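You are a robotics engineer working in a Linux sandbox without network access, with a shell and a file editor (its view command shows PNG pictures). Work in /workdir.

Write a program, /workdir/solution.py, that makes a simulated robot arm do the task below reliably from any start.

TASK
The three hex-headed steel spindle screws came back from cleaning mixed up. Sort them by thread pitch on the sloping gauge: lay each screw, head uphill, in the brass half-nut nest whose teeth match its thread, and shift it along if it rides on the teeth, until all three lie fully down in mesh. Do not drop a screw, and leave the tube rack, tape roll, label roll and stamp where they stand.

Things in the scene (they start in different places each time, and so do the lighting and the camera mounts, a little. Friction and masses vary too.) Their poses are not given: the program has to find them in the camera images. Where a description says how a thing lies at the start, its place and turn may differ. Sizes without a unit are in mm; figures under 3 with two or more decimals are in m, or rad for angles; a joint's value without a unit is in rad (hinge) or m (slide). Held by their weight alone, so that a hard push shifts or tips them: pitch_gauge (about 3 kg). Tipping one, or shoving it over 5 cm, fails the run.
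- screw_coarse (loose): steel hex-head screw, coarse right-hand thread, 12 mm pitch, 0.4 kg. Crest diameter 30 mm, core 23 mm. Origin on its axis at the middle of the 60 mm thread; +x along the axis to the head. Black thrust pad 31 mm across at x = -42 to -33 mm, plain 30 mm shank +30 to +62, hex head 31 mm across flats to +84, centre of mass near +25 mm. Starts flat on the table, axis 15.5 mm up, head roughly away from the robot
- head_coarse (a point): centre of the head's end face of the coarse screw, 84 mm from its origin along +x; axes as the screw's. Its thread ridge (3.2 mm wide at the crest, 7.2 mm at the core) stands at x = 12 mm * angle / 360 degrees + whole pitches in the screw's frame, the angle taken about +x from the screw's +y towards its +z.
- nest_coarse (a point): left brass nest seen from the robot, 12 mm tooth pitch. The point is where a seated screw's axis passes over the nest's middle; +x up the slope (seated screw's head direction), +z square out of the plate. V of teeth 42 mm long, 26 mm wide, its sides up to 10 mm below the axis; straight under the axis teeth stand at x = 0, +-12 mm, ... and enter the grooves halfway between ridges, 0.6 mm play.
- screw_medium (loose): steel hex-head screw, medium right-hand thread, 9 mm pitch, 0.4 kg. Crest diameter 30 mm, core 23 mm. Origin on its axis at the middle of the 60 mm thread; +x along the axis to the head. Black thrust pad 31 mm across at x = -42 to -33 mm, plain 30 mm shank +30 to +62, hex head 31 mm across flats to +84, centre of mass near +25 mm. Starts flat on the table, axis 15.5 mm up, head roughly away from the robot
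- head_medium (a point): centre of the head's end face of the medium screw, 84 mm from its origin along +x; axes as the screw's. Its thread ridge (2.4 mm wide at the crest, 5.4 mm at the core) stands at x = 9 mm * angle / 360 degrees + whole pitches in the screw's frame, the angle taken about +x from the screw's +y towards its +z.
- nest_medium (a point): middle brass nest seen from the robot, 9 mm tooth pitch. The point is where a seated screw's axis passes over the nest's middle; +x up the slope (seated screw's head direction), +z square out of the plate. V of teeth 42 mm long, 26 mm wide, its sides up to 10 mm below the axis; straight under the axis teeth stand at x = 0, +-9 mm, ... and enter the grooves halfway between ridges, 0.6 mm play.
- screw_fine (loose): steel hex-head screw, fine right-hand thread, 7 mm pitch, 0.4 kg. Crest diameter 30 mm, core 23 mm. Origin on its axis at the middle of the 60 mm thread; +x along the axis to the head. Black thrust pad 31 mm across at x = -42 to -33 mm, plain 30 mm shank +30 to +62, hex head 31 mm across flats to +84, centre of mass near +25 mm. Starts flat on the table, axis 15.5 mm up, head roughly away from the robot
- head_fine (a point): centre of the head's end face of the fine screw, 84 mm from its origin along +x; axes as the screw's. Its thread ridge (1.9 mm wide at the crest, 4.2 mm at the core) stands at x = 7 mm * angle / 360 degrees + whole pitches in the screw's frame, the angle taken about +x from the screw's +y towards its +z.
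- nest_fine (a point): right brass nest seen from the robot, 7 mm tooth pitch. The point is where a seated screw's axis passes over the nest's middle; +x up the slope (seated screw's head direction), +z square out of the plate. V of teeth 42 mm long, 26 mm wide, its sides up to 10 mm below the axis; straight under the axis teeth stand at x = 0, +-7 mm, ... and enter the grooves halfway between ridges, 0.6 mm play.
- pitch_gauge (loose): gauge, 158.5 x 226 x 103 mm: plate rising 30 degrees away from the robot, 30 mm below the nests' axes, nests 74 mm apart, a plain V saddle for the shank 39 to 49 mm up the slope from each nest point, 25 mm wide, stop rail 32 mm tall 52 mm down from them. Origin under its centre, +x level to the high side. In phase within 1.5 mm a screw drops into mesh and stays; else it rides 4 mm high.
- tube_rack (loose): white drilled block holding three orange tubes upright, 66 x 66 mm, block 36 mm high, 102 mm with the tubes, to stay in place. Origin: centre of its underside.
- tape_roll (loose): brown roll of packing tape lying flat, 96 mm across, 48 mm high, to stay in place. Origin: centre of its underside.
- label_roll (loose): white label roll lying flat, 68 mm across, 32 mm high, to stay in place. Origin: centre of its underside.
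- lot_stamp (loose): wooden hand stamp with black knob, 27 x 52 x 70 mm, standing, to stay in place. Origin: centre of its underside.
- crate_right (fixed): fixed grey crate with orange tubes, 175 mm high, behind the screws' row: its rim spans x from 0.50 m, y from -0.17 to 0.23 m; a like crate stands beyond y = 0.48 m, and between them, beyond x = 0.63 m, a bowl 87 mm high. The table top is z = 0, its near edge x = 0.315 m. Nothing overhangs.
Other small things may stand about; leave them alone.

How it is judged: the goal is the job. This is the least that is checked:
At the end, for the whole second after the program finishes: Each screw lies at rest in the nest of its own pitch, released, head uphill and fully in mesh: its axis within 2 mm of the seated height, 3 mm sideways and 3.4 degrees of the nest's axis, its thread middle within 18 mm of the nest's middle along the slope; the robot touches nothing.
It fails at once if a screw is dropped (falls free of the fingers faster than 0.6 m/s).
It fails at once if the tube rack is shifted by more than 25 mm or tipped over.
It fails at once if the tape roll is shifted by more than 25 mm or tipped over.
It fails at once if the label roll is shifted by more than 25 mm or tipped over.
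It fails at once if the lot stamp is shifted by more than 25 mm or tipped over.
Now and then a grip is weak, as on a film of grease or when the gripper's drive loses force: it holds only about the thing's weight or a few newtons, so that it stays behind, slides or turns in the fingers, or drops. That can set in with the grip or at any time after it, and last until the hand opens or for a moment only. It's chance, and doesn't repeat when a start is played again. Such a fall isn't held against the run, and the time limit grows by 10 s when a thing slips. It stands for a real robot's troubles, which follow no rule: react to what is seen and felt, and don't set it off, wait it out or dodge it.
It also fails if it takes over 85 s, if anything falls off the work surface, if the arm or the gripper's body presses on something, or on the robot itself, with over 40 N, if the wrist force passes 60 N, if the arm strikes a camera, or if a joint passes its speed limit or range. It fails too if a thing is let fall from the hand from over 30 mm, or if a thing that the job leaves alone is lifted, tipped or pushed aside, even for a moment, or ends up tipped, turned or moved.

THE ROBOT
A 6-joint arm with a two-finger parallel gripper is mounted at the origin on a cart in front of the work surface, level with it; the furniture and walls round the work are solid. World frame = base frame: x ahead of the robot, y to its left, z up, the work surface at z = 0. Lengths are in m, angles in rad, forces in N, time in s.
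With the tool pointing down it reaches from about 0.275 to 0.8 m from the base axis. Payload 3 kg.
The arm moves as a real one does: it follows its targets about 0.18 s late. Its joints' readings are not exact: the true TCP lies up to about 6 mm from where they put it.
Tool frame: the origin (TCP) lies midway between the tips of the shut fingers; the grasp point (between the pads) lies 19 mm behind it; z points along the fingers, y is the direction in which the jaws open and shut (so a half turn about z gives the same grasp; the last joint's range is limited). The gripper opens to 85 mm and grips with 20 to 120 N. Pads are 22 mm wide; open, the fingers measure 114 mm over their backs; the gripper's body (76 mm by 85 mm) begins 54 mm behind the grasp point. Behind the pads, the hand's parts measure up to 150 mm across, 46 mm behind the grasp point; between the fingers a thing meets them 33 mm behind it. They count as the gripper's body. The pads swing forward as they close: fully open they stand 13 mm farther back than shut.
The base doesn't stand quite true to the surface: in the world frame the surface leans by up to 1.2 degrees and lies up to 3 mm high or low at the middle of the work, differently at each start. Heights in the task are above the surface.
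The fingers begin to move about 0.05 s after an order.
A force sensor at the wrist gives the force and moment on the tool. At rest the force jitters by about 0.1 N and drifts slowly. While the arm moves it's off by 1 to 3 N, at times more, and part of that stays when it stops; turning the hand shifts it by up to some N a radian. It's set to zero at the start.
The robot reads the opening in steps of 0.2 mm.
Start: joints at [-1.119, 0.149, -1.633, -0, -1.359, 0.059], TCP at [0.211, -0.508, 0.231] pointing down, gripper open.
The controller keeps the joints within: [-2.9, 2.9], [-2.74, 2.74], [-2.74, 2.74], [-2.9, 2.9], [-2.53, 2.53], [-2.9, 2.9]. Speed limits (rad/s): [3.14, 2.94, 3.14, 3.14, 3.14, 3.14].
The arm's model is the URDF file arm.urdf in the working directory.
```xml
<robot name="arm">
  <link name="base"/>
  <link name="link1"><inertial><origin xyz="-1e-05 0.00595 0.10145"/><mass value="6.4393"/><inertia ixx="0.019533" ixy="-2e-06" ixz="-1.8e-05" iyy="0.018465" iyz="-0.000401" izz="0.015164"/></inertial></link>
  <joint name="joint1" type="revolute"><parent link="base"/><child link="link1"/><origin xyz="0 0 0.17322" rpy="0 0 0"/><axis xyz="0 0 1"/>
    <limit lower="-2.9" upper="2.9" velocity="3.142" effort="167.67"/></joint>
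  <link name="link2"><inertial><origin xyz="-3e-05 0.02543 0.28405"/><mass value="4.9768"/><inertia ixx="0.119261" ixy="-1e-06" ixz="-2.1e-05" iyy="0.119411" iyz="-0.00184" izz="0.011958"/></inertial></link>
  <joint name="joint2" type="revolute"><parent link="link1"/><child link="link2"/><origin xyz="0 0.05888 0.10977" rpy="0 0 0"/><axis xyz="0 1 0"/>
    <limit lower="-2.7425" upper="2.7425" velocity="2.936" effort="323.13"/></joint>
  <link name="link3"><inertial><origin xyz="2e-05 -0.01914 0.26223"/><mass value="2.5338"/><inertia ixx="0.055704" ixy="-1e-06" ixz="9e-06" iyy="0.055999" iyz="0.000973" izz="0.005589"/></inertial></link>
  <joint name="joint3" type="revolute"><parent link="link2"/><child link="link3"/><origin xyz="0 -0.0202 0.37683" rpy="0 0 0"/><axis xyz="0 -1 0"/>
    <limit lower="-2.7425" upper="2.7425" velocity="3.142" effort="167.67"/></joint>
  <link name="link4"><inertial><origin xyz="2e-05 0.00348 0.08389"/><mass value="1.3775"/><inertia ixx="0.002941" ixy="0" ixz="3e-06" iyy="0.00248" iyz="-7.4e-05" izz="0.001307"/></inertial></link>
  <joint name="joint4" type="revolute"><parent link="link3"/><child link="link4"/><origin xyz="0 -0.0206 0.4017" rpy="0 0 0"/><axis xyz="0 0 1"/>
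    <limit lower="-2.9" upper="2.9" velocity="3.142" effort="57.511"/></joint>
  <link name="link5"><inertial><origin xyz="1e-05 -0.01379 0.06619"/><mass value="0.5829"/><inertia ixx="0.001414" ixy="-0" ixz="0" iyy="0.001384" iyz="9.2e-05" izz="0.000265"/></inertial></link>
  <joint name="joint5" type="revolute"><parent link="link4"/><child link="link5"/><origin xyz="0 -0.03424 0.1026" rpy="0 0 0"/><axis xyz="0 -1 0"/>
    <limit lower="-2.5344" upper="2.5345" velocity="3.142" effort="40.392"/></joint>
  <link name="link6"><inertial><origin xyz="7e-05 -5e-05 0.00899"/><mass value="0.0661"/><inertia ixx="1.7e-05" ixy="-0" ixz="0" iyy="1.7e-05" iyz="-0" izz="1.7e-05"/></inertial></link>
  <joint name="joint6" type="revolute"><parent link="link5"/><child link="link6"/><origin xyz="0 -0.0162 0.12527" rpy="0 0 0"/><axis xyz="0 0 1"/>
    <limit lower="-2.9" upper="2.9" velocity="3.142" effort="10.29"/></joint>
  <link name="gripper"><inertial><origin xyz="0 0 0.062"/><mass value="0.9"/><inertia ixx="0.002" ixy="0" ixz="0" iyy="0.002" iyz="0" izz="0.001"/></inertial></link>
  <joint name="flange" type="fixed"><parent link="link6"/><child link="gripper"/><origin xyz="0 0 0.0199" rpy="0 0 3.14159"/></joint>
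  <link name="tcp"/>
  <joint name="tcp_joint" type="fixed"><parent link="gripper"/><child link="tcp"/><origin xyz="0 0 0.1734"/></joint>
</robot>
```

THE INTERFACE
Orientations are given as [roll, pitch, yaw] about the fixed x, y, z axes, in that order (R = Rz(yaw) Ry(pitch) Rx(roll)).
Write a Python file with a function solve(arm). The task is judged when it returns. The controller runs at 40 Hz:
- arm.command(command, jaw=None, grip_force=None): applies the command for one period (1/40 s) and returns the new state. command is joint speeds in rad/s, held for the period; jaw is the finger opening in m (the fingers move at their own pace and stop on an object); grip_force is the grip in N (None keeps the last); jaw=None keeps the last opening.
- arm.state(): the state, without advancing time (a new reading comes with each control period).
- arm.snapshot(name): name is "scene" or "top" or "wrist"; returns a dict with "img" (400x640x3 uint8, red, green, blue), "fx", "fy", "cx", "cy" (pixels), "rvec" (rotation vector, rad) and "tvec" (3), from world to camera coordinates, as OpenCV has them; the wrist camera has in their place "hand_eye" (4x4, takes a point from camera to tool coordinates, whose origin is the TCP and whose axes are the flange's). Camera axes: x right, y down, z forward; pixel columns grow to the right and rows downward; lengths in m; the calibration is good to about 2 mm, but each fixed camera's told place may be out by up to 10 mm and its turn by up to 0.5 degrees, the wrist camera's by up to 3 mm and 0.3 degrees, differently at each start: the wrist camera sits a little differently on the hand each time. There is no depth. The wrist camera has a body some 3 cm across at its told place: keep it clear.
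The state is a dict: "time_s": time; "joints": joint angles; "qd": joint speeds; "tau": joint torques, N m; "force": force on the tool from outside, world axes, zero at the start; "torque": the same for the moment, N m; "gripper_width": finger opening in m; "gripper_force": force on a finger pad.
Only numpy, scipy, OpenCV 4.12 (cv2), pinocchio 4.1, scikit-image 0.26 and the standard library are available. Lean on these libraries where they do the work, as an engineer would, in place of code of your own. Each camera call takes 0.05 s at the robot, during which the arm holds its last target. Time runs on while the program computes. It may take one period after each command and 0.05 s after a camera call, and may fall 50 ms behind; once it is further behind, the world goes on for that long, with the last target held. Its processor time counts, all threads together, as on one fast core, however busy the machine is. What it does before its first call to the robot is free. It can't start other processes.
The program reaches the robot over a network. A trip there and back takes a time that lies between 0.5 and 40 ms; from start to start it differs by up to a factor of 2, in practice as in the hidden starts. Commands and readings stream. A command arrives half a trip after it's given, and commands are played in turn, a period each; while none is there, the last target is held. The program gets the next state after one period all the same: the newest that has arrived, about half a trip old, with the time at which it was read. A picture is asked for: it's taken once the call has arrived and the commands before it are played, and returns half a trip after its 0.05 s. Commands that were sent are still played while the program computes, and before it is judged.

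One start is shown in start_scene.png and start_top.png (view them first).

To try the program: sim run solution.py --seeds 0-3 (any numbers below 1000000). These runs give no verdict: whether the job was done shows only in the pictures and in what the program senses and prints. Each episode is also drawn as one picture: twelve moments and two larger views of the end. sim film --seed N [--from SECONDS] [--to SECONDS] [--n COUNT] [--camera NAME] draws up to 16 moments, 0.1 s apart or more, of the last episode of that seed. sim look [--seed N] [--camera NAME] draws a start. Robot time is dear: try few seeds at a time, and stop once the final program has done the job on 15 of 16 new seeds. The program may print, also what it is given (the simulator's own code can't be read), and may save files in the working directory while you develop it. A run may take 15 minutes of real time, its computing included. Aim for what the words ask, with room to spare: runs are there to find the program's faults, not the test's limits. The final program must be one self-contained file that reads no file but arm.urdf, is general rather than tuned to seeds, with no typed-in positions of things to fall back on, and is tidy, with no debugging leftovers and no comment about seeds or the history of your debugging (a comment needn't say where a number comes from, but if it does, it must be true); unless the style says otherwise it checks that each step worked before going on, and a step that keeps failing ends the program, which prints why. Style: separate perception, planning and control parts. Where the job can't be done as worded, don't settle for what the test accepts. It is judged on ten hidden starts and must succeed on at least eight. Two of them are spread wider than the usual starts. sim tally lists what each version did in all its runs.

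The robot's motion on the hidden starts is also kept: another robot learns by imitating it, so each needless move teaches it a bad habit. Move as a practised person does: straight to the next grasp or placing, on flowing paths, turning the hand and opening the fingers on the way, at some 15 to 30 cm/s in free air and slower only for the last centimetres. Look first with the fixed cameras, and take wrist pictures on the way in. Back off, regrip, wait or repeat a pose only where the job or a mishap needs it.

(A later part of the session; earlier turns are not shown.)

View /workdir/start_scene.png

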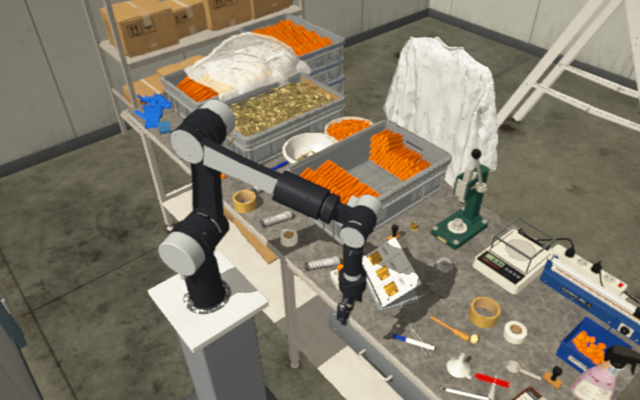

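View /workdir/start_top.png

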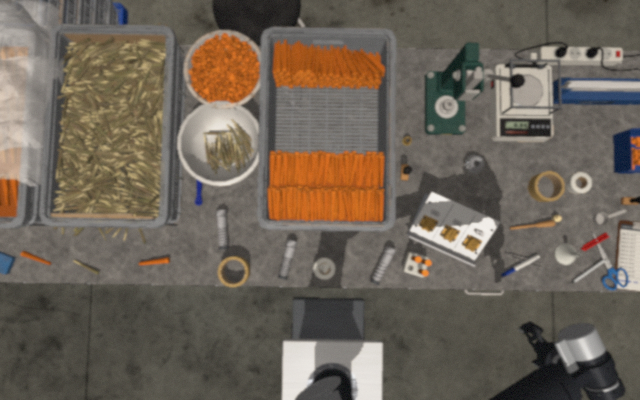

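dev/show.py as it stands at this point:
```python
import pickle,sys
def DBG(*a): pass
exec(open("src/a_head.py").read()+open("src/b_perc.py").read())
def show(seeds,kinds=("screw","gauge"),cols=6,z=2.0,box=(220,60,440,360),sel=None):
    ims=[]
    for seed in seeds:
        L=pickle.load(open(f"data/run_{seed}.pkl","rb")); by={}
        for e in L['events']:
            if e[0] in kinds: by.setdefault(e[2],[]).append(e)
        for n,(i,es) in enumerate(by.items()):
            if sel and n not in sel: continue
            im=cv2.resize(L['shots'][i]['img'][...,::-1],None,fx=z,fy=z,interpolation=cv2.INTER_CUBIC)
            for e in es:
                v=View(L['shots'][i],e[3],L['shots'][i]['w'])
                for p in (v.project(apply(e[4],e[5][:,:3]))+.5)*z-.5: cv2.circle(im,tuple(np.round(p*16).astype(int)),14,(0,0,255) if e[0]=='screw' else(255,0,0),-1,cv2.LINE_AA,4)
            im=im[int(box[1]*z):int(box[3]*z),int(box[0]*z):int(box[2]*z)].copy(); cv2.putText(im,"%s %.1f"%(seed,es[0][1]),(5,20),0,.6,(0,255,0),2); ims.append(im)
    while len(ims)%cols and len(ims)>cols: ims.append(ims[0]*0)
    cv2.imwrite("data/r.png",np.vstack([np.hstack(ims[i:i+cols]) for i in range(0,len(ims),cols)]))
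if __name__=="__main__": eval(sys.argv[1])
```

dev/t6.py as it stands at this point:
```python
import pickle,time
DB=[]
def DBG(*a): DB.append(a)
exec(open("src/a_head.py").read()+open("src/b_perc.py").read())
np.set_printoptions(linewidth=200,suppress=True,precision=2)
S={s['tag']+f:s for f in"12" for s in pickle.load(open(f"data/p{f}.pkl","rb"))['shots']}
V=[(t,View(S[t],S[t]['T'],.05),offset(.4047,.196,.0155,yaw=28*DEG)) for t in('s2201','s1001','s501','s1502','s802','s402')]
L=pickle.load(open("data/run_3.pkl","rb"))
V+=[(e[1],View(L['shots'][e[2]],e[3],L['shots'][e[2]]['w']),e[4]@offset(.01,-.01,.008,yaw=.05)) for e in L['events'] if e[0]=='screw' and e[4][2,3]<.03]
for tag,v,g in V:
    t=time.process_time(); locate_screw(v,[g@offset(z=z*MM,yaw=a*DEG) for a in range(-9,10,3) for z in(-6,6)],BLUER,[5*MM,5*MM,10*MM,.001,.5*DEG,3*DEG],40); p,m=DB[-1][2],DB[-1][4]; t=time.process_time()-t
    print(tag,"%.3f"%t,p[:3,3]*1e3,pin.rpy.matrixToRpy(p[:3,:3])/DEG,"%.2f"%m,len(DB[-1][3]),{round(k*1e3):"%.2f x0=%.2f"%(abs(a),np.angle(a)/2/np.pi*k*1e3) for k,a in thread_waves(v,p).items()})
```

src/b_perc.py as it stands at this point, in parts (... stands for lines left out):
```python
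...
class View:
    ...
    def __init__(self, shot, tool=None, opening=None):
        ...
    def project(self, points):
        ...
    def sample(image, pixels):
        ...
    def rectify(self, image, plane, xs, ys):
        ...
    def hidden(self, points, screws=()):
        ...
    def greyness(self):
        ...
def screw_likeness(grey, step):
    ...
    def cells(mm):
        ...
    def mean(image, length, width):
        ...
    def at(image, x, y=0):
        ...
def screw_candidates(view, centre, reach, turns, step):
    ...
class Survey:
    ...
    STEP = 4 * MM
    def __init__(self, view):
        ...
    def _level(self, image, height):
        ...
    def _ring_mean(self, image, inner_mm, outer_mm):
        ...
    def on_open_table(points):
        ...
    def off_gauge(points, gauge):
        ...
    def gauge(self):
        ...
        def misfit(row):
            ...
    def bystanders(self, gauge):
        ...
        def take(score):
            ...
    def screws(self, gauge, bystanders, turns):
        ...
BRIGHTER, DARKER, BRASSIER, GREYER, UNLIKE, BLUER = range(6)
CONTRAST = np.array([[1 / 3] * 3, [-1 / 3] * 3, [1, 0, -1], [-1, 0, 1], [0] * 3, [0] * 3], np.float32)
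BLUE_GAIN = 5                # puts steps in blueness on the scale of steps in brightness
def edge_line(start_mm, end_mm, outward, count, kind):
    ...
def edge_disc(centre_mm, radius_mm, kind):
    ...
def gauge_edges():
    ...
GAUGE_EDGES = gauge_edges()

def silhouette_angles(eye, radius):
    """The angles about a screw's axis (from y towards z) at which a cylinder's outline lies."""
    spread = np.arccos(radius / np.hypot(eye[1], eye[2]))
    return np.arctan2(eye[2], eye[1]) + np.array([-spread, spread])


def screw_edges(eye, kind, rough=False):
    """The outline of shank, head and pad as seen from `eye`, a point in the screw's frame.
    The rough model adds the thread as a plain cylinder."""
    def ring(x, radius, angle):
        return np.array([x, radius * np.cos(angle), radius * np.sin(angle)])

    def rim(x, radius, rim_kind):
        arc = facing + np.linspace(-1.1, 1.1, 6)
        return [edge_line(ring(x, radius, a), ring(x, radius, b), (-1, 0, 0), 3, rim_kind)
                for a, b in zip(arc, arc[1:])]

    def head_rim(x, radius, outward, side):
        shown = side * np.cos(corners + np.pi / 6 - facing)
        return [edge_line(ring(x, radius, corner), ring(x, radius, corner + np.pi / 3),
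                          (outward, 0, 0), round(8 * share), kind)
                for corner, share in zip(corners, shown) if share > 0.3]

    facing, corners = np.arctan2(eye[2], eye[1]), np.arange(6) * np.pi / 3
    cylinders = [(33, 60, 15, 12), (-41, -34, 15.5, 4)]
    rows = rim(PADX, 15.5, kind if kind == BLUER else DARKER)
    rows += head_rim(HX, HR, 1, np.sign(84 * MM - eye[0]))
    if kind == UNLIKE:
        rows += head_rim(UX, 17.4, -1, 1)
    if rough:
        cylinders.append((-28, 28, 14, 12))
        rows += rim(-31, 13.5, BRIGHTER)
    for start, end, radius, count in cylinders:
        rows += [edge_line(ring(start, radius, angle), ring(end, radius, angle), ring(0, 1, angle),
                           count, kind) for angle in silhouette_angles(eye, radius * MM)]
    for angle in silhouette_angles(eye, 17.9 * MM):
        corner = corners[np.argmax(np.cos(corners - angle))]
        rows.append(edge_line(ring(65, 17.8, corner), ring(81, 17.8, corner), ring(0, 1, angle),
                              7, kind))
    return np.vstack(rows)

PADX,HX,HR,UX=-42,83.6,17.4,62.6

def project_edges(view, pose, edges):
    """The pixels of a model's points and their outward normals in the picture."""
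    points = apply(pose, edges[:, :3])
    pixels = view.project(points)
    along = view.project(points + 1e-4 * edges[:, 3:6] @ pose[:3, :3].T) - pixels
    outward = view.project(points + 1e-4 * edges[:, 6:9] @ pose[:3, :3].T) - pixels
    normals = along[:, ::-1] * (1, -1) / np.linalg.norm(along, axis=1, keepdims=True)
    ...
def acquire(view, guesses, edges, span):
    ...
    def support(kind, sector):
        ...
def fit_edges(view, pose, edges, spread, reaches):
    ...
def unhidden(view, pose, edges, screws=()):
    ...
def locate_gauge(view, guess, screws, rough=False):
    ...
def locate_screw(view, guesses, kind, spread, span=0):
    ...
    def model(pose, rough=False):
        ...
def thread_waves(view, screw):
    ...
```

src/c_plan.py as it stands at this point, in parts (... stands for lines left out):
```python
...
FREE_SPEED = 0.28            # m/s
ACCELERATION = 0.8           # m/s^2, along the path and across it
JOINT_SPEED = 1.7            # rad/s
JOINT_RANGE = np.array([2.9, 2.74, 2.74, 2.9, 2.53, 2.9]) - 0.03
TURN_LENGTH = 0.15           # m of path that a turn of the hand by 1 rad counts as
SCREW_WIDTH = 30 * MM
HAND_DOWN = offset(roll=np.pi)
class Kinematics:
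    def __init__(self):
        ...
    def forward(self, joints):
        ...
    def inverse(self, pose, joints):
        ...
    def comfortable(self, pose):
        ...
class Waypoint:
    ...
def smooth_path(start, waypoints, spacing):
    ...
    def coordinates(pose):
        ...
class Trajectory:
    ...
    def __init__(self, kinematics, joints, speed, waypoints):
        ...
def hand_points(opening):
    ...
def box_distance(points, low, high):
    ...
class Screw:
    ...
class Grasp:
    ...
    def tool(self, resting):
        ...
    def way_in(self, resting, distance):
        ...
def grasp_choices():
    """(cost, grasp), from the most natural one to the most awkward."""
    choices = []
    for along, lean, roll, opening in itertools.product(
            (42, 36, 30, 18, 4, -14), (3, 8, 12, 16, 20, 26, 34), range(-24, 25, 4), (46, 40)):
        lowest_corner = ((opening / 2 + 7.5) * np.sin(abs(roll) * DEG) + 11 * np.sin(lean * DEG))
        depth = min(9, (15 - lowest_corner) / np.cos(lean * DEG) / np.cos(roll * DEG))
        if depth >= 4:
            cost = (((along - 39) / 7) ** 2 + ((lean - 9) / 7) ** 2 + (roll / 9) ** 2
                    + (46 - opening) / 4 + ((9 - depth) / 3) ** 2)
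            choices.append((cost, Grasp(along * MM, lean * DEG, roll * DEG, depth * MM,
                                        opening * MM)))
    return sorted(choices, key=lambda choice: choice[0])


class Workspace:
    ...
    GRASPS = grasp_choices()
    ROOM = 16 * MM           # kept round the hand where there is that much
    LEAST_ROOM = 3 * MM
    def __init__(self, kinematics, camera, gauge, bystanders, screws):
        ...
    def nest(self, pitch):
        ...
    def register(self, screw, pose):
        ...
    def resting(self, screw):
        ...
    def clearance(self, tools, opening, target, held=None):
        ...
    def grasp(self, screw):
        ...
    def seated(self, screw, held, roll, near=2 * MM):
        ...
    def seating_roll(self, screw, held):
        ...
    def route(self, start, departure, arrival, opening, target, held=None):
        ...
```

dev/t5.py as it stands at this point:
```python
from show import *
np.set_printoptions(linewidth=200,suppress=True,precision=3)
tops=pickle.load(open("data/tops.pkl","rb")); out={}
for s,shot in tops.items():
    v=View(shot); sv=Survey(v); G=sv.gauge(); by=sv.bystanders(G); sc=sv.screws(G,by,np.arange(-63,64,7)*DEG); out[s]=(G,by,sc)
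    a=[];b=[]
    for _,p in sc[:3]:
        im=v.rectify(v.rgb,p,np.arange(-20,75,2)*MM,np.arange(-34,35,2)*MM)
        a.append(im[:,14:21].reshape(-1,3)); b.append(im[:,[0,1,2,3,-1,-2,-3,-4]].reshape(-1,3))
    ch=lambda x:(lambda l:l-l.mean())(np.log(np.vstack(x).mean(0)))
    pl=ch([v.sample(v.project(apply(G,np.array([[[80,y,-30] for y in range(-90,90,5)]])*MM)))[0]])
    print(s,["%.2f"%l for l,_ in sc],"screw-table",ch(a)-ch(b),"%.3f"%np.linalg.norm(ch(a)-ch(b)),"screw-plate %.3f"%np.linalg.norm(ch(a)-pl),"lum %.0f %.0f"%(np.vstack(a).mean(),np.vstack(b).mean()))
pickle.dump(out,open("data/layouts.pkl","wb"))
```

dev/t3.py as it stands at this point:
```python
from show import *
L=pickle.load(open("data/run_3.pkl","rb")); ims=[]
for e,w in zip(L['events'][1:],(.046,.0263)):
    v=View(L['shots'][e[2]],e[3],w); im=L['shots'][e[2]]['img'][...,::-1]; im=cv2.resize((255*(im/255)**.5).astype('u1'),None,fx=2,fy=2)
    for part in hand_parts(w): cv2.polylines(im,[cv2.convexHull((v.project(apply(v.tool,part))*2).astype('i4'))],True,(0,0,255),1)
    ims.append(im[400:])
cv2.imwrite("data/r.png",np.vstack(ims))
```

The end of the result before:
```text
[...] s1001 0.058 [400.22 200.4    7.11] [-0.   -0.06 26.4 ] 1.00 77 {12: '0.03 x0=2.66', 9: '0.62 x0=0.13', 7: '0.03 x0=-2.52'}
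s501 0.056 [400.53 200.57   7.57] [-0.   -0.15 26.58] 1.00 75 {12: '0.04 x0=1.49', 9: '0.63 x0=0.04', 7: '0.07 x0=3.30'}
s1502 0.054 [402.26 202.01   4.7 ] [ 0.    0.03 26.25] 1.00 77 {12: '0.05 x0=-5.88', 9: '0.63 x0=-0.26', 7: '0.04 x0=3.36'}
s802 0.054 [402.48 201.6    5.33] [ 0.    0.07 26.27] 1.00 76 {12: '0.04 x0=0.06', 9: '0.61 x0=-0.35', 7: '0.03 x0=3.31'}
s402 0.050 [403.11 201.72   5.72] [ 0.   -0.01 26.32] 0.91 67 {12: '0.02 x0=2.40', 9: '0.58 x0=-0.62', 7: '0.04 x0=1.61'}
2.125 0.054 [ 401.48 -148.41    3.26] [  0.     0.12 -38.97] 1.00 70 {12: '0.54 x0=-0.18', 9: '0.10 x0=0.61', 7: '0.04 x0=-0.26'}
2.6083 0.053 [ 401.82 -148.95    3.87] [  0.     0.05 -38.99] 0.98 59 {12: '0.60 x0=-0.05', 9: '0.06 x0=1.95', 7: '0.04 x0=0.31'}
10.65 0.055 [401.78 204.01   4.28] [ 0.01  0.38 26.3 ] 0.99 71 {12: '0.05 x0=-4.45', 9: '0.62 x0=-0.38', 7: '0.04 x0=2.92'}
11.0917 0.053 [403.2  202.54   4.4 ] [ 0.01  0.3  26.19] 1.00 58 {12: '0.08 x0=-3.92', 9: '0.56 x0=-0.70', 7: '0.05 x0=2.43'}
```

```bash
cd /workdir; cat > dev/t7.py <<'E'
exec(open("dev/t6.py").read().split("for tag,v,g in V")[0])
from scipy.optimize import least_squares
import builtins
src=open("src/b_perc.py").read()
exec(src[src.index("def screw_edges"):src.index("PADX,HX")].replace("rim(PADX, 15.5,","rim(PADX, PADR,"))
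PADR=15.5
SP=[5*MM,5*MM,10*MM,.001,.5*DEG,3*DEG]
P0=[]
for tag,v,g in V:
    locate_screw(v,[g@offset(z=z*MM,yaw=a*DEG) for a in range(-9,10,3) for z in(-6,6)],BLUER,SP,40); P0.append(DB[-1][2])
def wave(view,screw,pitch,sc):
    eye = apply(inverse(screw), view.pose[:3, 3])
    xs, radii = np.arange(-26, 27, 0.5) * MM, np.arange(12.5, 15.1, 0.5)[:, None, None] * MM
    angles = silhouette_angles(eye, 14 * MM)[:, None]
    points = apply(screw, np.stack(np.broadcast_arrays(xs, radii * np.cos(angles),radii * np.sin(angles)), -1))
    band = np.mean([view.sample(view.blueness, pixels) for pixels in view.project(points)], axis=0)
    window = np.sqrt(np.hanning(len(xs))) * ~view.hidden(points[-1])
    o=(band - cv2.blur(band, (int(pitch/MM*2)//2*2+1, 1)))* window
    w=np.array([np.mean(o*np.exp(1j*(2*np.pi*xs/pitch/s-angles))) for s in sc]); i=np.argmax(abs(w)); return sc[i],np.angle(w[i])/2/np.pi*pitch/MM
for prm in((-42,15.5,83.6,17.4),(-41.5,15.5,83.6,17.4),(-41,15.5,83.6,17.4),(-42,14,83.6,17.4),(-41,15.5,83,17.9),(-41,15.5,84,16.5)):
    PADX,PADR,HX,HR=prm; R=[]
    for (tag,v,g),p in zip(V,P0):
        p=locate_screw(v,[p],BLUER,SP); pitch=max(NEST_Y,key=lambda k:abs(thread_waves(v,p)[k])); R.append((p[2,3]*1e3,*wave(v,p,pitch,np.arange(.95,1.05,.001)),apply(inverse(p),v.pose[:3,3])[0]*1e3))
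    print(prm); np.set_printoptions(precision=3); print(np.array(R).T)
E
python dev/t7.py
```

```text
(-42, 15.5, 83.6, 17.4)
[[  8.142   7.039   7.412   4.677   5.315   6.195   3.171   3.278   4.203   4.345]
 [  1.007   0.999   1.008   1.      1.004   1.005   1.01    1.01    0.994   1.011]
 [  0.678   0.133   0.049  -0.253  -0.348  -0.393  -0.21   -0.331  -0.391  -0.722]
 [-59.928 -34.916 -26.158  30.849  45.854  53.73    8.164  23.733  35.702  62.776]]
(-41.5, 15.5, 83.6, 17.4)
[[  9.366   7.792   7.991   5.742   6.125   6.851   4.169   3.804   5.083   4.345]
 [  1.004   0.996   1.005   0.997   1.      1.002   1.006   1.007   0.99    1.011]
 [  1.017   0.473   0.403   0.064  -0.019  -0.085   0.113  -0.087  -0.068  -0.722]
 [-59.296 -34.361 -25.641  31.046  45.957  53.6     8.352  23.709  35.71   62.776]]
(-41, 15.5, 83.6, 17.4)
[[ 10.501   8.576   8.598   6.824   6.991   7.512   5.007   4.425   5.971   4.345]
 [  1.001   0.993   1.002   0.993   0.996   0.998   1.003   1.005   0.986   1.011]
 [  1.373   0.825   0.74    0.399   0.301   0.217   0.469   0.222   0.25   -0.722]
 [-58.658 -33.857 -25.22   31.199  46.027  53.39    8.636  23.787  35.806  62.776]]
(-42, 14, 83.6, 17.4)
[[  8.012   7.095   7.664   5.656   6.522   7.336   3.989   4.287   5.155   4.345]
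 [  1.008   0.998   1.007   0.997   0.998   0.999   1.006   1.005   0.99    1.011]
 [  0.646   0.174   0.18    0.028   0.121   0.12    0.057   0.155  -0.041  -0.722]
 [-60.018 -34.858 -26.048  30.884  45.794  53.397   8.206  23.759  35.667  62.776]]
(-41, 15.5, 83, 17.9)
[[ 11.356   9.086   8.924   7.942   7.856   8.182   5.779   4.94    6.763   4.357]
 [  0.998   0.991   1.      0.99    0.993   0.995   1.      1.001   0.982   1.012]
 [  1.258   0.723   0.665   0.214   0.11    0.051   0.336   0.055   0.085  -1.214]
 [-58.617 -33.89  -25.322  30.894  45.505  52.898   8.362  23.457  35.429  62.21 ]]
(-41, 15.5, 84, 16.5)
[[ 10.75    8.778   8.804   6.589   6.662   7.327   5.053   4.477   5.637   4.383]
 [  1.      0.992   1.001   0.994   0.998   0.999   1.003   1.004   0.987   1.011]
 [  1.33    0.791   0.688   0.443   0.373   0.288   0.464   0.211   0.309  -0.452]
 [-58.581 -33.689 -25.152  31.436  46.371  53.776   8.798  23.904  36.109  63.093]]
```

```bash
cd /workdir; python - <<'E'
s=open("src/b_perc.py").read()
s=s.replace("rim(PADX, 15.5,","rim(-42, 14.2,").replace("head_rim(HX, HR,","head_rim(83.6, 17.4,").replace("head_rim(UX,","head_rim(62.6,").replace("\nPADX,HX,HR,UX=-42,83.6,17.4,62.6\n","")
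open("src/b_perc.py","w").write(s)
p=open("src/c_plan.py").read()
p=p.replace('''        lowest_corner = ((opening / 2 + 7.5) * np.sin(abs(roll) * DEG) + 11 * np.sin(lean * DEG))
        depth = min(9, (15 - lowest_corner) / np.cos(lean * DEG) / np.cos(roll * DEG))
''','''        tilt = np.sin(abs(roll) * DEG)
        lowest_corner = 11 * np.sin(lean * DEG) + max((opening / 2 + 7.5) * tilt - 2, 21.5 * tilt)
        depth = min(9, (13 - lowest_corner) / np.cos(lean * DEG) / np.cos(roll * DEG))
''')
open("src/c_plan.py","w").write(p)
E
cat > dev/t_plan.py <<'E'
import pickle,time,sys
DB=[]
def DBG(*a): DB.append(a)
exec("".join(open(f"src/{f}.py").read() for f in("a_head","b_perc","c_plan")))
kin=Kinematics(); cam=np.array([.0706,-.0172,-.1408])
for s,(G,by,sc) in pickle.load(open("data/layouts.pkl","rb")).items():
    screws=[Screw(p) for _,p in sorted(sc[:3],key=lambda x:x[1][1,3])]; W=Workspace(kin,cam,G,by.copy(),screws); line="%2d "%s
    for sw in screws:
        t=time.process_time()
        try: g=W.grasp(sw)
        except Failure: line+="| (%3.0f %4.0f %3.0f) NONE %24s"%(*(sw.pose[:2,3]*1e3),heading(sw.pose)/DEG,""); continue
        t=time.process_time()-t; room=DB[-1][2]; held=inverse(g.tool(sw.pose))@sw.pose; rolls=[]
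        for pitch in NEST_Y:
            sw.pitch=pitch; r=W.seating_roll(sw,held); rolls.append("  X" if r is None else "%3.0f"%(r/DEG))
        line+="| (%3.0f %4.0f %3.0f) x%3.0f l%2.0f r%3.0f d%.0f w%.0f R%2.0f %s %.2f"%(*(sw.pose[:2,3]*1e3),heading(sw.pose)/DEG,g.along/MM,g.lean/DEG,g.roll/DEG,g.depth/MM,g.opening/MM,room/MM,"".join(rolls),t)
        sw.pose=moved(sw.pose,(0,0,-1))
    print(line)
E
python dev/t_plan.py
```

```text
 0 | (460 -184 -42) x 30 l 8 r 20 d4 w40 R 8   0  0  0 0.16| (403  132   0) x 36 l20 r  0 d9 w46 R21   0 -4 -8 0.03| (413  462   7) x 36 l20 r -4 d8 w46 R15   0 -4 -8 0.04
 1 | (387 -167  -7) x 36 l12 r -4 d9 w46 R14   0  0  0 0.01| (390  208  21) x 42 l 8 r  0 d9 w46 R21   0  0  0 0.00| (535  276   0) x 42 l 3 r-20 d5 w40 R12   0  0  0 0.11
 2 | (426 -179 -28) x 36 l 8 r  0 d9 w46 R 8   0  0  0 0.08| (390  164 -14) x 36 l12 r  4 d9 w46 R14  -4 -8  4 0.00| (449  244  21) x 18 l16 r  4 d9 w46 R12  -4 -8  4 0.12
 3 | (407 -158 -42) x 30 l20 r -4 d8 w46 R11   0  0  0 0.08| (405  196  28) x 36 l16 r  4 d9 w46 R14   4  0  0 0.02| (393  451  42) x 42 l 8 r  0 d9 w46 R30   0  0  0 0.00
 4 | (406 -173 -28) x 42 l 3 r  0 d9 w46 R17   0  0  0 0.01| (388  180 -21) x 36 l12 r  4 d9 w46 R18   0 -8  4 0.00| (387  432   0) x 42 l 8 r  0 d9 w46 R17   0  0  0 0.00
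 5 | (404 -119   7) x 36 l16 r -4 d9 w46 R14  12  8  4 0.02| (401  128 -14) x 36 l16 r  8 d7 w46 R16  12  8  4 0.02| (507  272   0) x 42 l 3 r-20 d5 w40 R 8   0  0  0 0.14
 6 | (386 -144  28) x 42 l 8 r  0 d9 w46 R20   0  0  0 0.00| (388  172  14) x 42 l12 r  0 d9 w46 R16  -8  4  0 0.00| (511  372   0) x 42 l 8 r  0 d9 w46 R39   0  0  0 0.00
 7 | (408  -58   7) x 36 l20 r  0 d9 w46 R18  12 -8  4 0.03| (389  208  -7) x 36 l12 r  8 d8 w46 R16  -4 -8  4 0.01| (527  322  14) x 42 l 8 r  0 d9 w46 R29   0  0  0 0.00
 8 | (389 -146 -28) x 36 l12 r  0 d9 w46 R16   0  0  0 0.00| (403  104   0) x 36 l20 r  0 d9 w46 R21   4  0  0 0.03| (487  415   7) x 36 l 8 r 12 d7 w46 R14   0  0  0 0.03
 9 | (390  -40   7) x 36 l12 r  0 d9 w46 R16   0  0  0 0.00| (390  183  -7) x 42 l16 r  0 d9 w46 R16   0  0  0 0.01| (426  433  42) x 36 l12 r -4 d9 w46 R15   0  0  0 0.01
10 | (382 -138   7) x 42 l12 r  0 d9 w46 R18  -4 -8  4 0.00| (450  235  35) x 18 l20 r -8 d7 w40 R 9  -4 -8  4 0.15| (484  379  28) x 42 l 8 r  0 d9 w46 R23   0  0  0 0.00
11 | (401 -157 -28) x 30 l16 r  0 d9 w46 R15  -4 -8  8 0.03| (378  220   7) x 42 l12 r 12 d7 w46 R12   0 -4  4 0.06| (429  440  -7) x 36 l 8 r  4 d9 w46 R21   0  0  0 0.00
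12 | (382  -82 -14) x 36 l12 r  0 d9 w46 R20  17 -8  4 0.01| (489  270   7) x 42 l 3 r-20 d5 w40 R10   8  0  0 0.13| (540  353 -14) x 42 l 8 r  0 d9 w46 R29  12  0  0 0.00
13 | (377 -154  -7) x 36 l 8 r  0 d9 w46 R15   0  0  0 0.00| (385  154  35) x 42 l 8 r  0 d9 w46 R30   0  0  0 0.00| (506  366 -14) x 42 l 8 r  0 d9 w46 R51   0  0  0 0.00
14 | (382 -185 -49) x 42 l 8 r  0 d9 w46 R38   0  0  0 0.00| (390  115  14) x 36 l12 r  0 d9 w46 R20   0  0  0 0.00| (494  332 -21) x 42 l 8 r  0 d9 w46 R23   0  0  0 0.00
15 | (378 -119  14) x 42 l 8 r  0 d9 w46 R17   0  0  0 0.00| (406  131 -35) x 36 l16 r  4 d9 w46 R15   0 -4  8 0.01| (455  405  21) x 36 l 8 r  4 d9 w46 R18   0  0  0 0.01
16 | (398 -108   7) x 36 l16 r  0 d9 w46 R18  -8  4  0 0.01| (419  169  49) x 36 l12 r -4 d9 w46 R15  -8  4  0 0.01| (528  291  -7) x 36 l 8 r-16 d5 w46 R16   0  0  0 0.06
17 | (374 -114 -21) x 36 l 8 r  0 d9 w46 R20   0  0  0 0.00| (402   76 -35) x 42 l20 r -4 d8 w46 R12  -8  4  0 0.06| (483  284   0) x 42 l 3 r-16 d6 w46 R13   0  0  0 0.07
18 | (400  -92   7) x 36 l16 r  0 d9 w46 R16  -4 -8  8 0.01| (378  183 -14) x 42 l12 r  0 d9 w46 R18   0 -8  4 0.00| (520  303  35) x 42 l 8 r  0 d9 w46 R25   0  0  0 0.00
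19 | (381 -178 -35) x 36 l12 r -8 d8 w46 R12   0 -4  4 0.03| (386  165 -14) x 36 l12 r  0 d9 w46 R16   0 -4  4 0.00| (396  438  14) x 36 l12 r  0 d9 w46 R15   0 -4  4 0.00
20 | (394  -85 -28) x 36 l12 r  4 d9 w46 R15   4  0  0 0.00| (395  178   7) x 36 l16 r  0 d9 w46 R21   4  0  0 0.01| (535  265  28) x 42 l 3 r-16 d6 w46 R11   0  0  0 0.08
21 | (406 -173  -7) x 36 l20 r  0 d9 w46 R16   0 -4  4 0.03| (399   87 -14) x 36 l16 r  4 d9 w46 R15  -4 -8  8 0.01| (552  272 -14) x 18 l 8 r-20 d4 w40 R 4   0  0  0 0.18
22 | (379 -120   0) x 42 l12 r  0 d9 w46 R18   0  0  0 0.00| (425  236  35) x 36 l16 r  4 d9 w46 R10   4  0  0 0.07| (405  439  -7) x 42 l 8 r  0 d9 w46 R16   0  0  0 0.00
23 | (411 -196   0) x 42 l 3 r 12 d8 w46 R16   0  0  0 0.03| (396  120  14) x 36 l12 r -4 d9 w46 R16  -4 -8  4 0.01| (493  336  -7) x 42 l 8 r  0 d9 w46 R32   0  0  0 0.00
24 | (389 -226   7) x 36 l 8 r  0 d9 w46 R20   0  0  0 0.00| (405  127 -14) x 36 l20 r  0 d9 w40 R13   4  0  0 0.06| (436  440 -21) x 36 l 8 r 12 d7 w46 R16   0  0  0 0.03
25 | (376 -101  21) x 42 l 8 r  0 d9 w46 R24   0  0  0 0.00| (399   26  14) x 36 l16 r  0 d9 w46 R20   8  4  0 0.01| (462  327   7) x 42 l 8 r  0 d9 w46 R34   0  0  0 0.00
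26 | (436 -163 -42) x 30 l16 r 12 d6 w46 R12   0  0  0 0.09| (402   58   7) x 36 l16 r -4 d9 w46 R15   0  0  0 0.01| (448  344  14) x 42 l 8 r  0 d9 w46 R45   0  0  0 0.00
27 | (405  -11 -21) x 36 l16 r  8 d7 w46 R15  -8  4  0 0.03| (375  205 -14) x 36 l 8 r  4 d9 w46 R16   0  0  0 0.01| (488  411 -14) x 42 l 8 r  8 d9 w46 R19   0  0  0 0.01
28 | (399 -210  28) x 42 l12 r  0 d9 w46 R16   0 -4 -8 0.00| (403  147   7) x 36 l16 r -4 d9 w46 R14   0 -4 -8 0.02| (472  330  -7) x 42 l 8 r  0 d9 w46 R27   0  0  0 0.00
29 | (395  -76   0) x 36 l16 r  0 d9 w46 R18  -8  8  0 0.01| (379  132   0) x 42 l12 r  0 d9 w46 R18  -8  4  0 0.00| (529  271  -7) x 30 l 8 r-20 d4 w40 R 4   0  0  0 0.16
30 | (396 -153  21) x 36 l12 r  0 d9 w46 R19   4  0  0 0.00| (407   87   7) x 36 l20 r  0 d9 w46 R20   4  0  0 0.03| (481  354 -21) x 42 l 8 r  0 d9 w46 R45   0  0  0 0.00
31 | (451 -183 -28) x 42 l 3 r 20 d5 w40 R 6   0  0  0 0.15| (422   73  35) x 36 l12 r -8 d8 w46 R17   4  0  0 0.01| (490  370 -14) x 42 l 8 r  0 d9 w46 R47   0  0  0 0.00
32 | (393 -165 -21) x 36 l12 r  4 d9 w46 R17  -8  4  0 0.00| (411   60   0) x 36 l20 r  0 d9 w46 R13  -8  4  0 0.05| (422  455   7) x 36 l16 r 12 d6 w46 R13  -8  4  0 0.06
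33 | (368 -128   7) x 42 l 8 r  0 d9 w46 R22   0  0  0 0.00| (402  178 -28) x 36 l16 r  4 d9 w46 R16  -8  8  4 0.01| (422  286   7) x 42 l 8 r  4 d9 w46 R18   0  0  0 0.00
34 | (375 -173  28) x 42 l 8 r  0 d9 w46 R32   0  0  0 0.00| (477  244  14) x-14 l12 r  0 d9 w46 R18   4  0  0 0.19| (439  411  14) x 42 l 8 r  4 d9 w46 R20   0  0  0 0.01
35 | (411  -92 -35) x 36 l16 r  8 d7 w46 R17   0  0  0 0.02| (399  112 -28) x 36 l12 r  8 d8 w46 R15   0  0  0 0.01| (417  394  21) x 42 l 8 r  0 d9 w46 R17   0  0  0 0.00
36 | (387 -136   0) x 36 l12 r  0 d9 w46 R16  -8  0  0 0.00| (405  167  21) x 36 l16 r  0 d9 w46 R19   8  4  0 0.01| (554  312 -14) x 36 l12 r -4 d9 w46 R15  -8  0  0 0.01
37 | (398 -197 -14) x 36 l 8 r  0 d9 w46 R15   0  0  0 0.00| (383  152   0) x 36 l12 r  0 d9 w46 R20   4  0  0 0.01| (483  346  28) x 42 l 8 r  0 d9 w46 R54   0  0  0 0.00
38 | (405 -171 -35) x 42 l 8 r  0 d9 w46 R20   0  0  0 0.00| (404  106   7) x 36 l16 r -4 d9 w46 R13   4  0  0 0.02| (489  238   7) x-14 l12 r -4 d9 w46 R 9   4  0  0 0.21
39 | (409 -218  -7) x 42 l 8 r  0 d9 w46 R22   0  0  0 0.00| (401   68 -42) x 36 l12 r  4 d9 w40 R15  -8  4  0 0.02| (545  290 -14) x 36 l 8 r-16 d6 w40 R13   0  0  0 0.09
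```

```bash
cd /workdir; cat dev/pl.py > dev/probe3.py; sed -n '/^def solve/,/^    top=arm/p' dev/probe2.py >> dev/probe3.py; cat >> dev/probe3.py <<'E'
    try:
        move(pose([0.42,-0.1,0.22],0,R(20)),2.0,0.0); wait(0.3); snap("a")
        move(pose([0.44,0.03,0.2],0,R(30)),1.0); wait(0.3); snap("b")
        for z in (0.170,0.145,0.10,0.05):
            move(pose([0.477,0.03,z],0,R(33)),0.8); wait(0.3)
            move(pose([0.515,0.03,z],0,R(33)),2.5,guard=2.5); T=fk(arm.state()['joints']); print(z,"tip edge",(T@[0.011,0,0,1])[:3].round(4),arm.state()['force'].round(1))
            move(pose([0.477,0.03,z],0,R(33)),0.4)
        move(pose([0.40,0.1,0.22],0,R(15)),1.2); wait(0.3); snap("c")
        move(pose([0.46,0.31,0.22],0,R(10)),1.2); wait(0.4); snap("d")
        move(pose([0.52,0.33,0.12],0,R(10)),1.0); wait(0.4); snap("e")
    finally:
        pickle.dump(dict(log=log,shots=shots,top=top),open("data/p3.pkl","wb"))
E
sim run dev/probe3.py --seeds 3
cat > dev/t8.py <<'E'
from show import *
d=pickle.load(open("data/p3.pkl","rb")); ims=[]
for s in d['shots'][:1]+d['shots'][2:]:
    v=View(s,s['T'],0); im=cv2.resize(s['img'][...,::-1],None,fx=1.5,fy=1.5,interpolation=cv2.INTER_CUBIC)
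    for z,c in((.175-.008,(0,0,255)),(-.008,(255,0,0))):
        P=np.r_[np.linspace((.5,-.17,z),(.5,.23,z),60),np.linspace((.5,.23,z),(.8,.23,z),45),np.linspace((.5,-.17,z),(.8,-.17,z),45)]
        P=P[apply(v.from_world,P)[:,2]>.02]
        for p in v.project(P)*1.5: cv2.circle(im,tuple(p.astype(int)),1,c,-1)
    ims.append(im)
cv2.imwrite("data/r.png",np.vstack([np.hstack(ims[:2]),np.hstack(ims[2:4])]))
E
python dev/t8.py
```

View /workdir/data/r.png

```text
seed 3: stopped at 9.19 s: the force at the wrist passed 60 N (9.19 s)
  peaks (forces smoothed over 0.04 s; joint_speed as a share of its limit): {'wrist_N': 60.96, 'joint_speed': 0.3}
  printed:
    guard 6.6583 [0.50137674 0.02997795 0.17044478]
    0.17 tip edge [0.5106 0.03   0.1764] [-8.1  0.9  2.6]
    guard 9.0583 [0.48799268 0.03077288 0.14532232]
    0.145 tip edge [0.4972 0.0308 0.1513] [-10.3   5.3   2.4]
seed 3 drawn, picture: /workdir/pics/film_11_3.png
1 run
Traceback (most recent call last):
  File "/workdir/dev/t8.py", line 10, in <module>
    cv2.imwrite("data/r.png",np.vstack([np.hstack(ims[:2]),np.hstack(ims[2:4])]))
                                                           ~~~~~~~~~^^^^^^^^^^
ValueError: need at least one array to concatenate
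```

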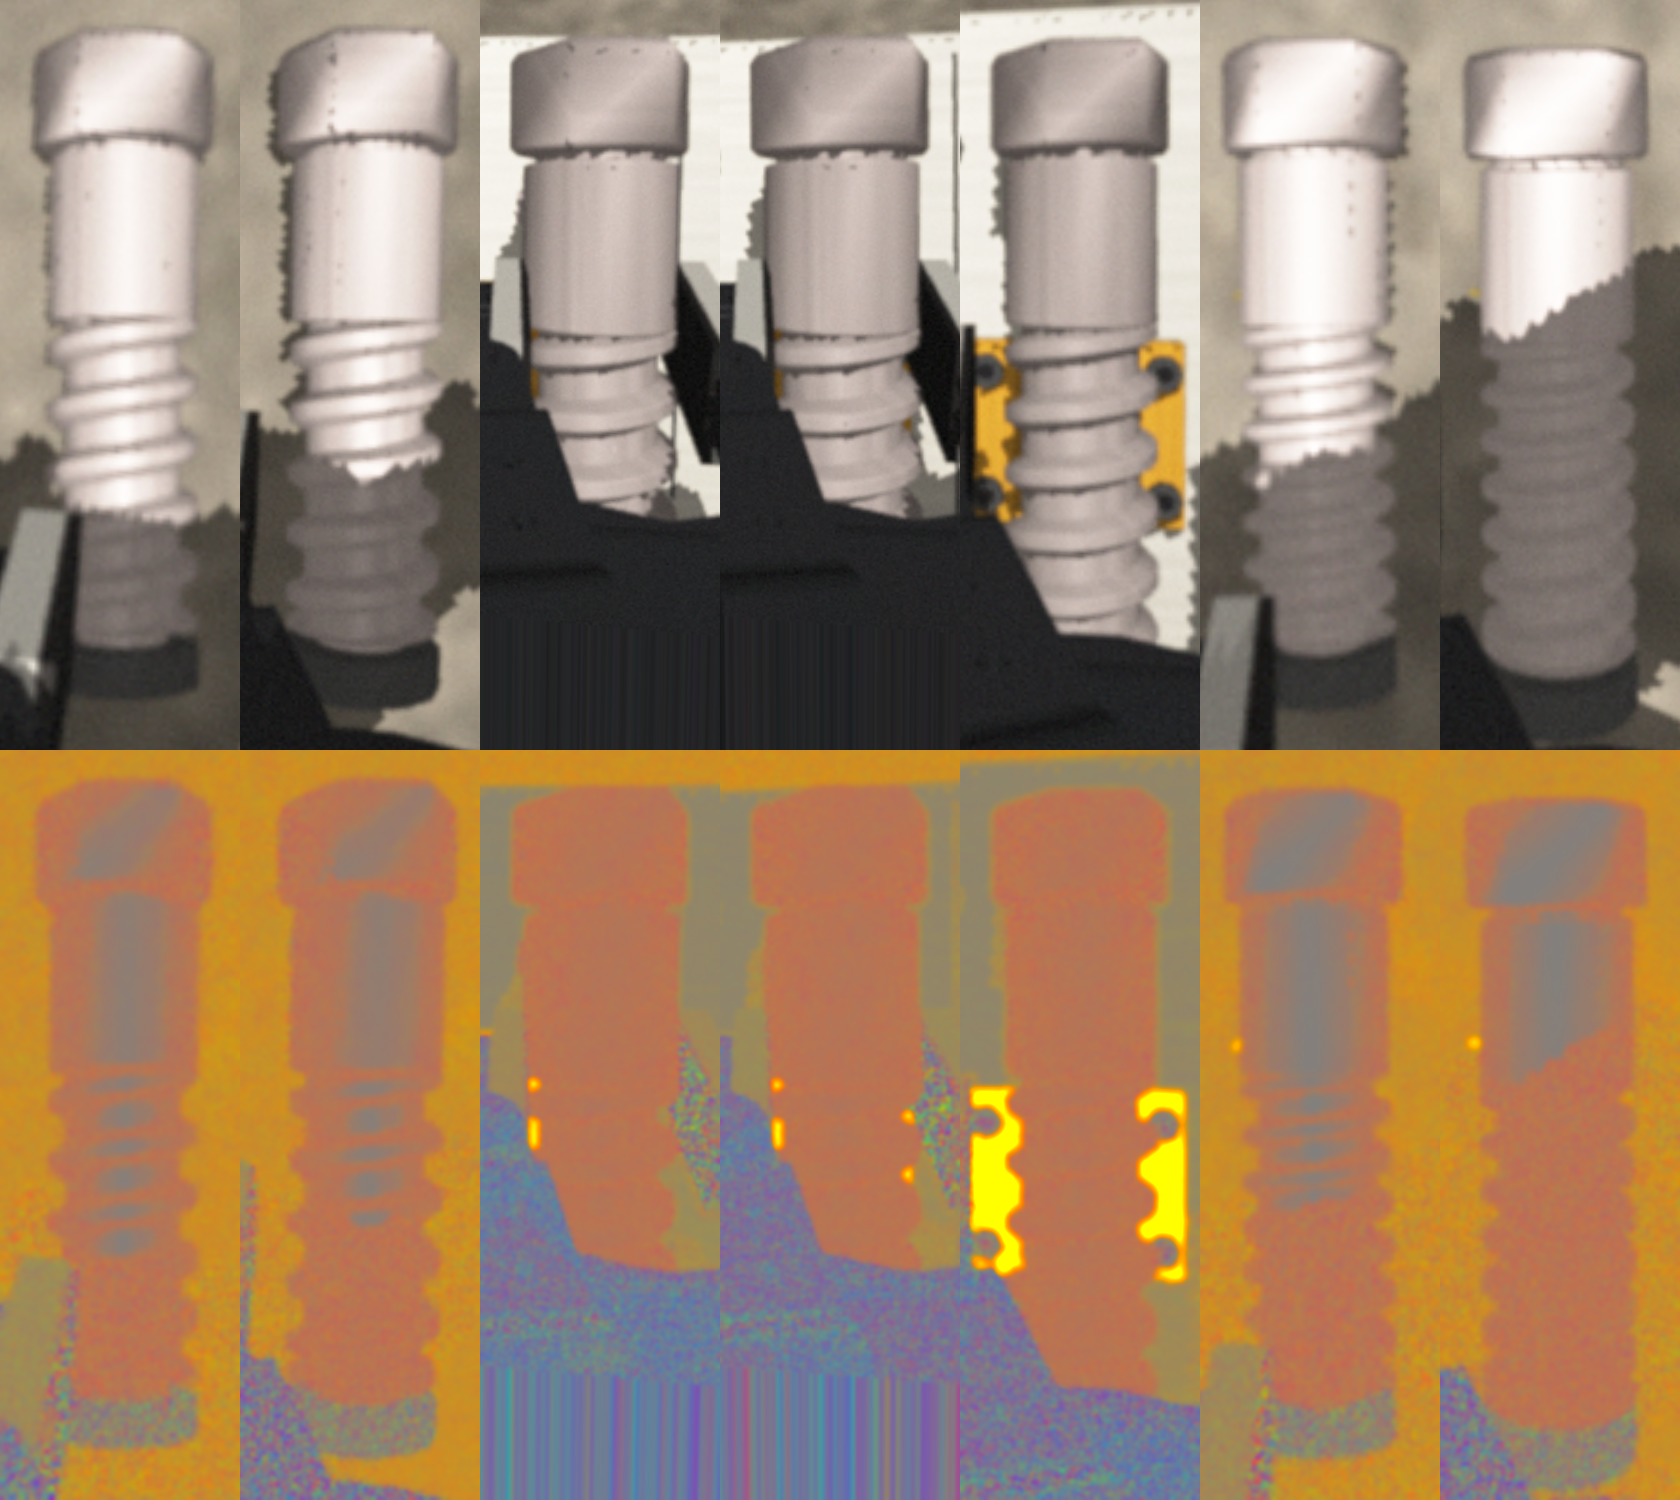

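```bash
cd /workdir; cat dev/pl.py > dev/probe3.py; sed -n '/^def solve/,/^    top=arm/p' dev/probe2.py >> dev/probe3.py; cat >> dev/probe3.py <<'E'
    try:
        move(pose([0.42,-0.1,0.22],0,R(20)),2.0,0.0); wait(0.3); snap("a")
        move(pose([0.44,0.03,0.2],0,R(30)),0.8); wait(0.3); snap("b")
        for z in (0.095,0.045):
            move(pose([0.482,0.03,z],0,R(33)),0.8); wait(0.4)
            move(pose([0.507,0.03,z],0,R(33)),5,guard=2.0); T=fk(arm.state()['joints']); print(z,"tip edge",(T@[0.011,0,0,1])[:3].round(4),arm.state()['force'].round(1))
            cmd(ik(pose(T[:3,3]-[.002,0,0],0,R(33)),q))
            move(pose([0.480,0.03,z],0,R(33)),0.4)
        move(pose([0.40,0.1,0.22],0,R(15)),1.2); wait(0.3); snap("c")
        move(pose([0.46,0.31,0.22],0,R(10)),1.2); wait(0.4); snap("d")
        move(pose([0.52,0.34,0.12],0,R(10)),1.0); wait(0.4); snap("e")
    finally:
        pickle.dump(dict(log=log,shots=shots,top=top),open("data/p3.pkl","wb"))
E
sim run dev/probe3.py --seeds 3; python dev/t8.py
```

View /workdir/data/r.png

```text
seed 3: ran (22.82 s)
  peaks (forces smoothed over 0.04 s; joint_speed as a share of its limit): {'wrist_N': 1.11, 'joint_speed': 0.42}
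  printed:
    0.095 tip edge [0.5157 0.0301 0.1015] [-1.  -0.  -0.7]
    0.045 tip edge [0.5158 0.0301 0.0516] [-1.2 -0.3 -0.4]
seed 3 drawn, picture: /workdir/pics/film_12_3.png
1 run
```

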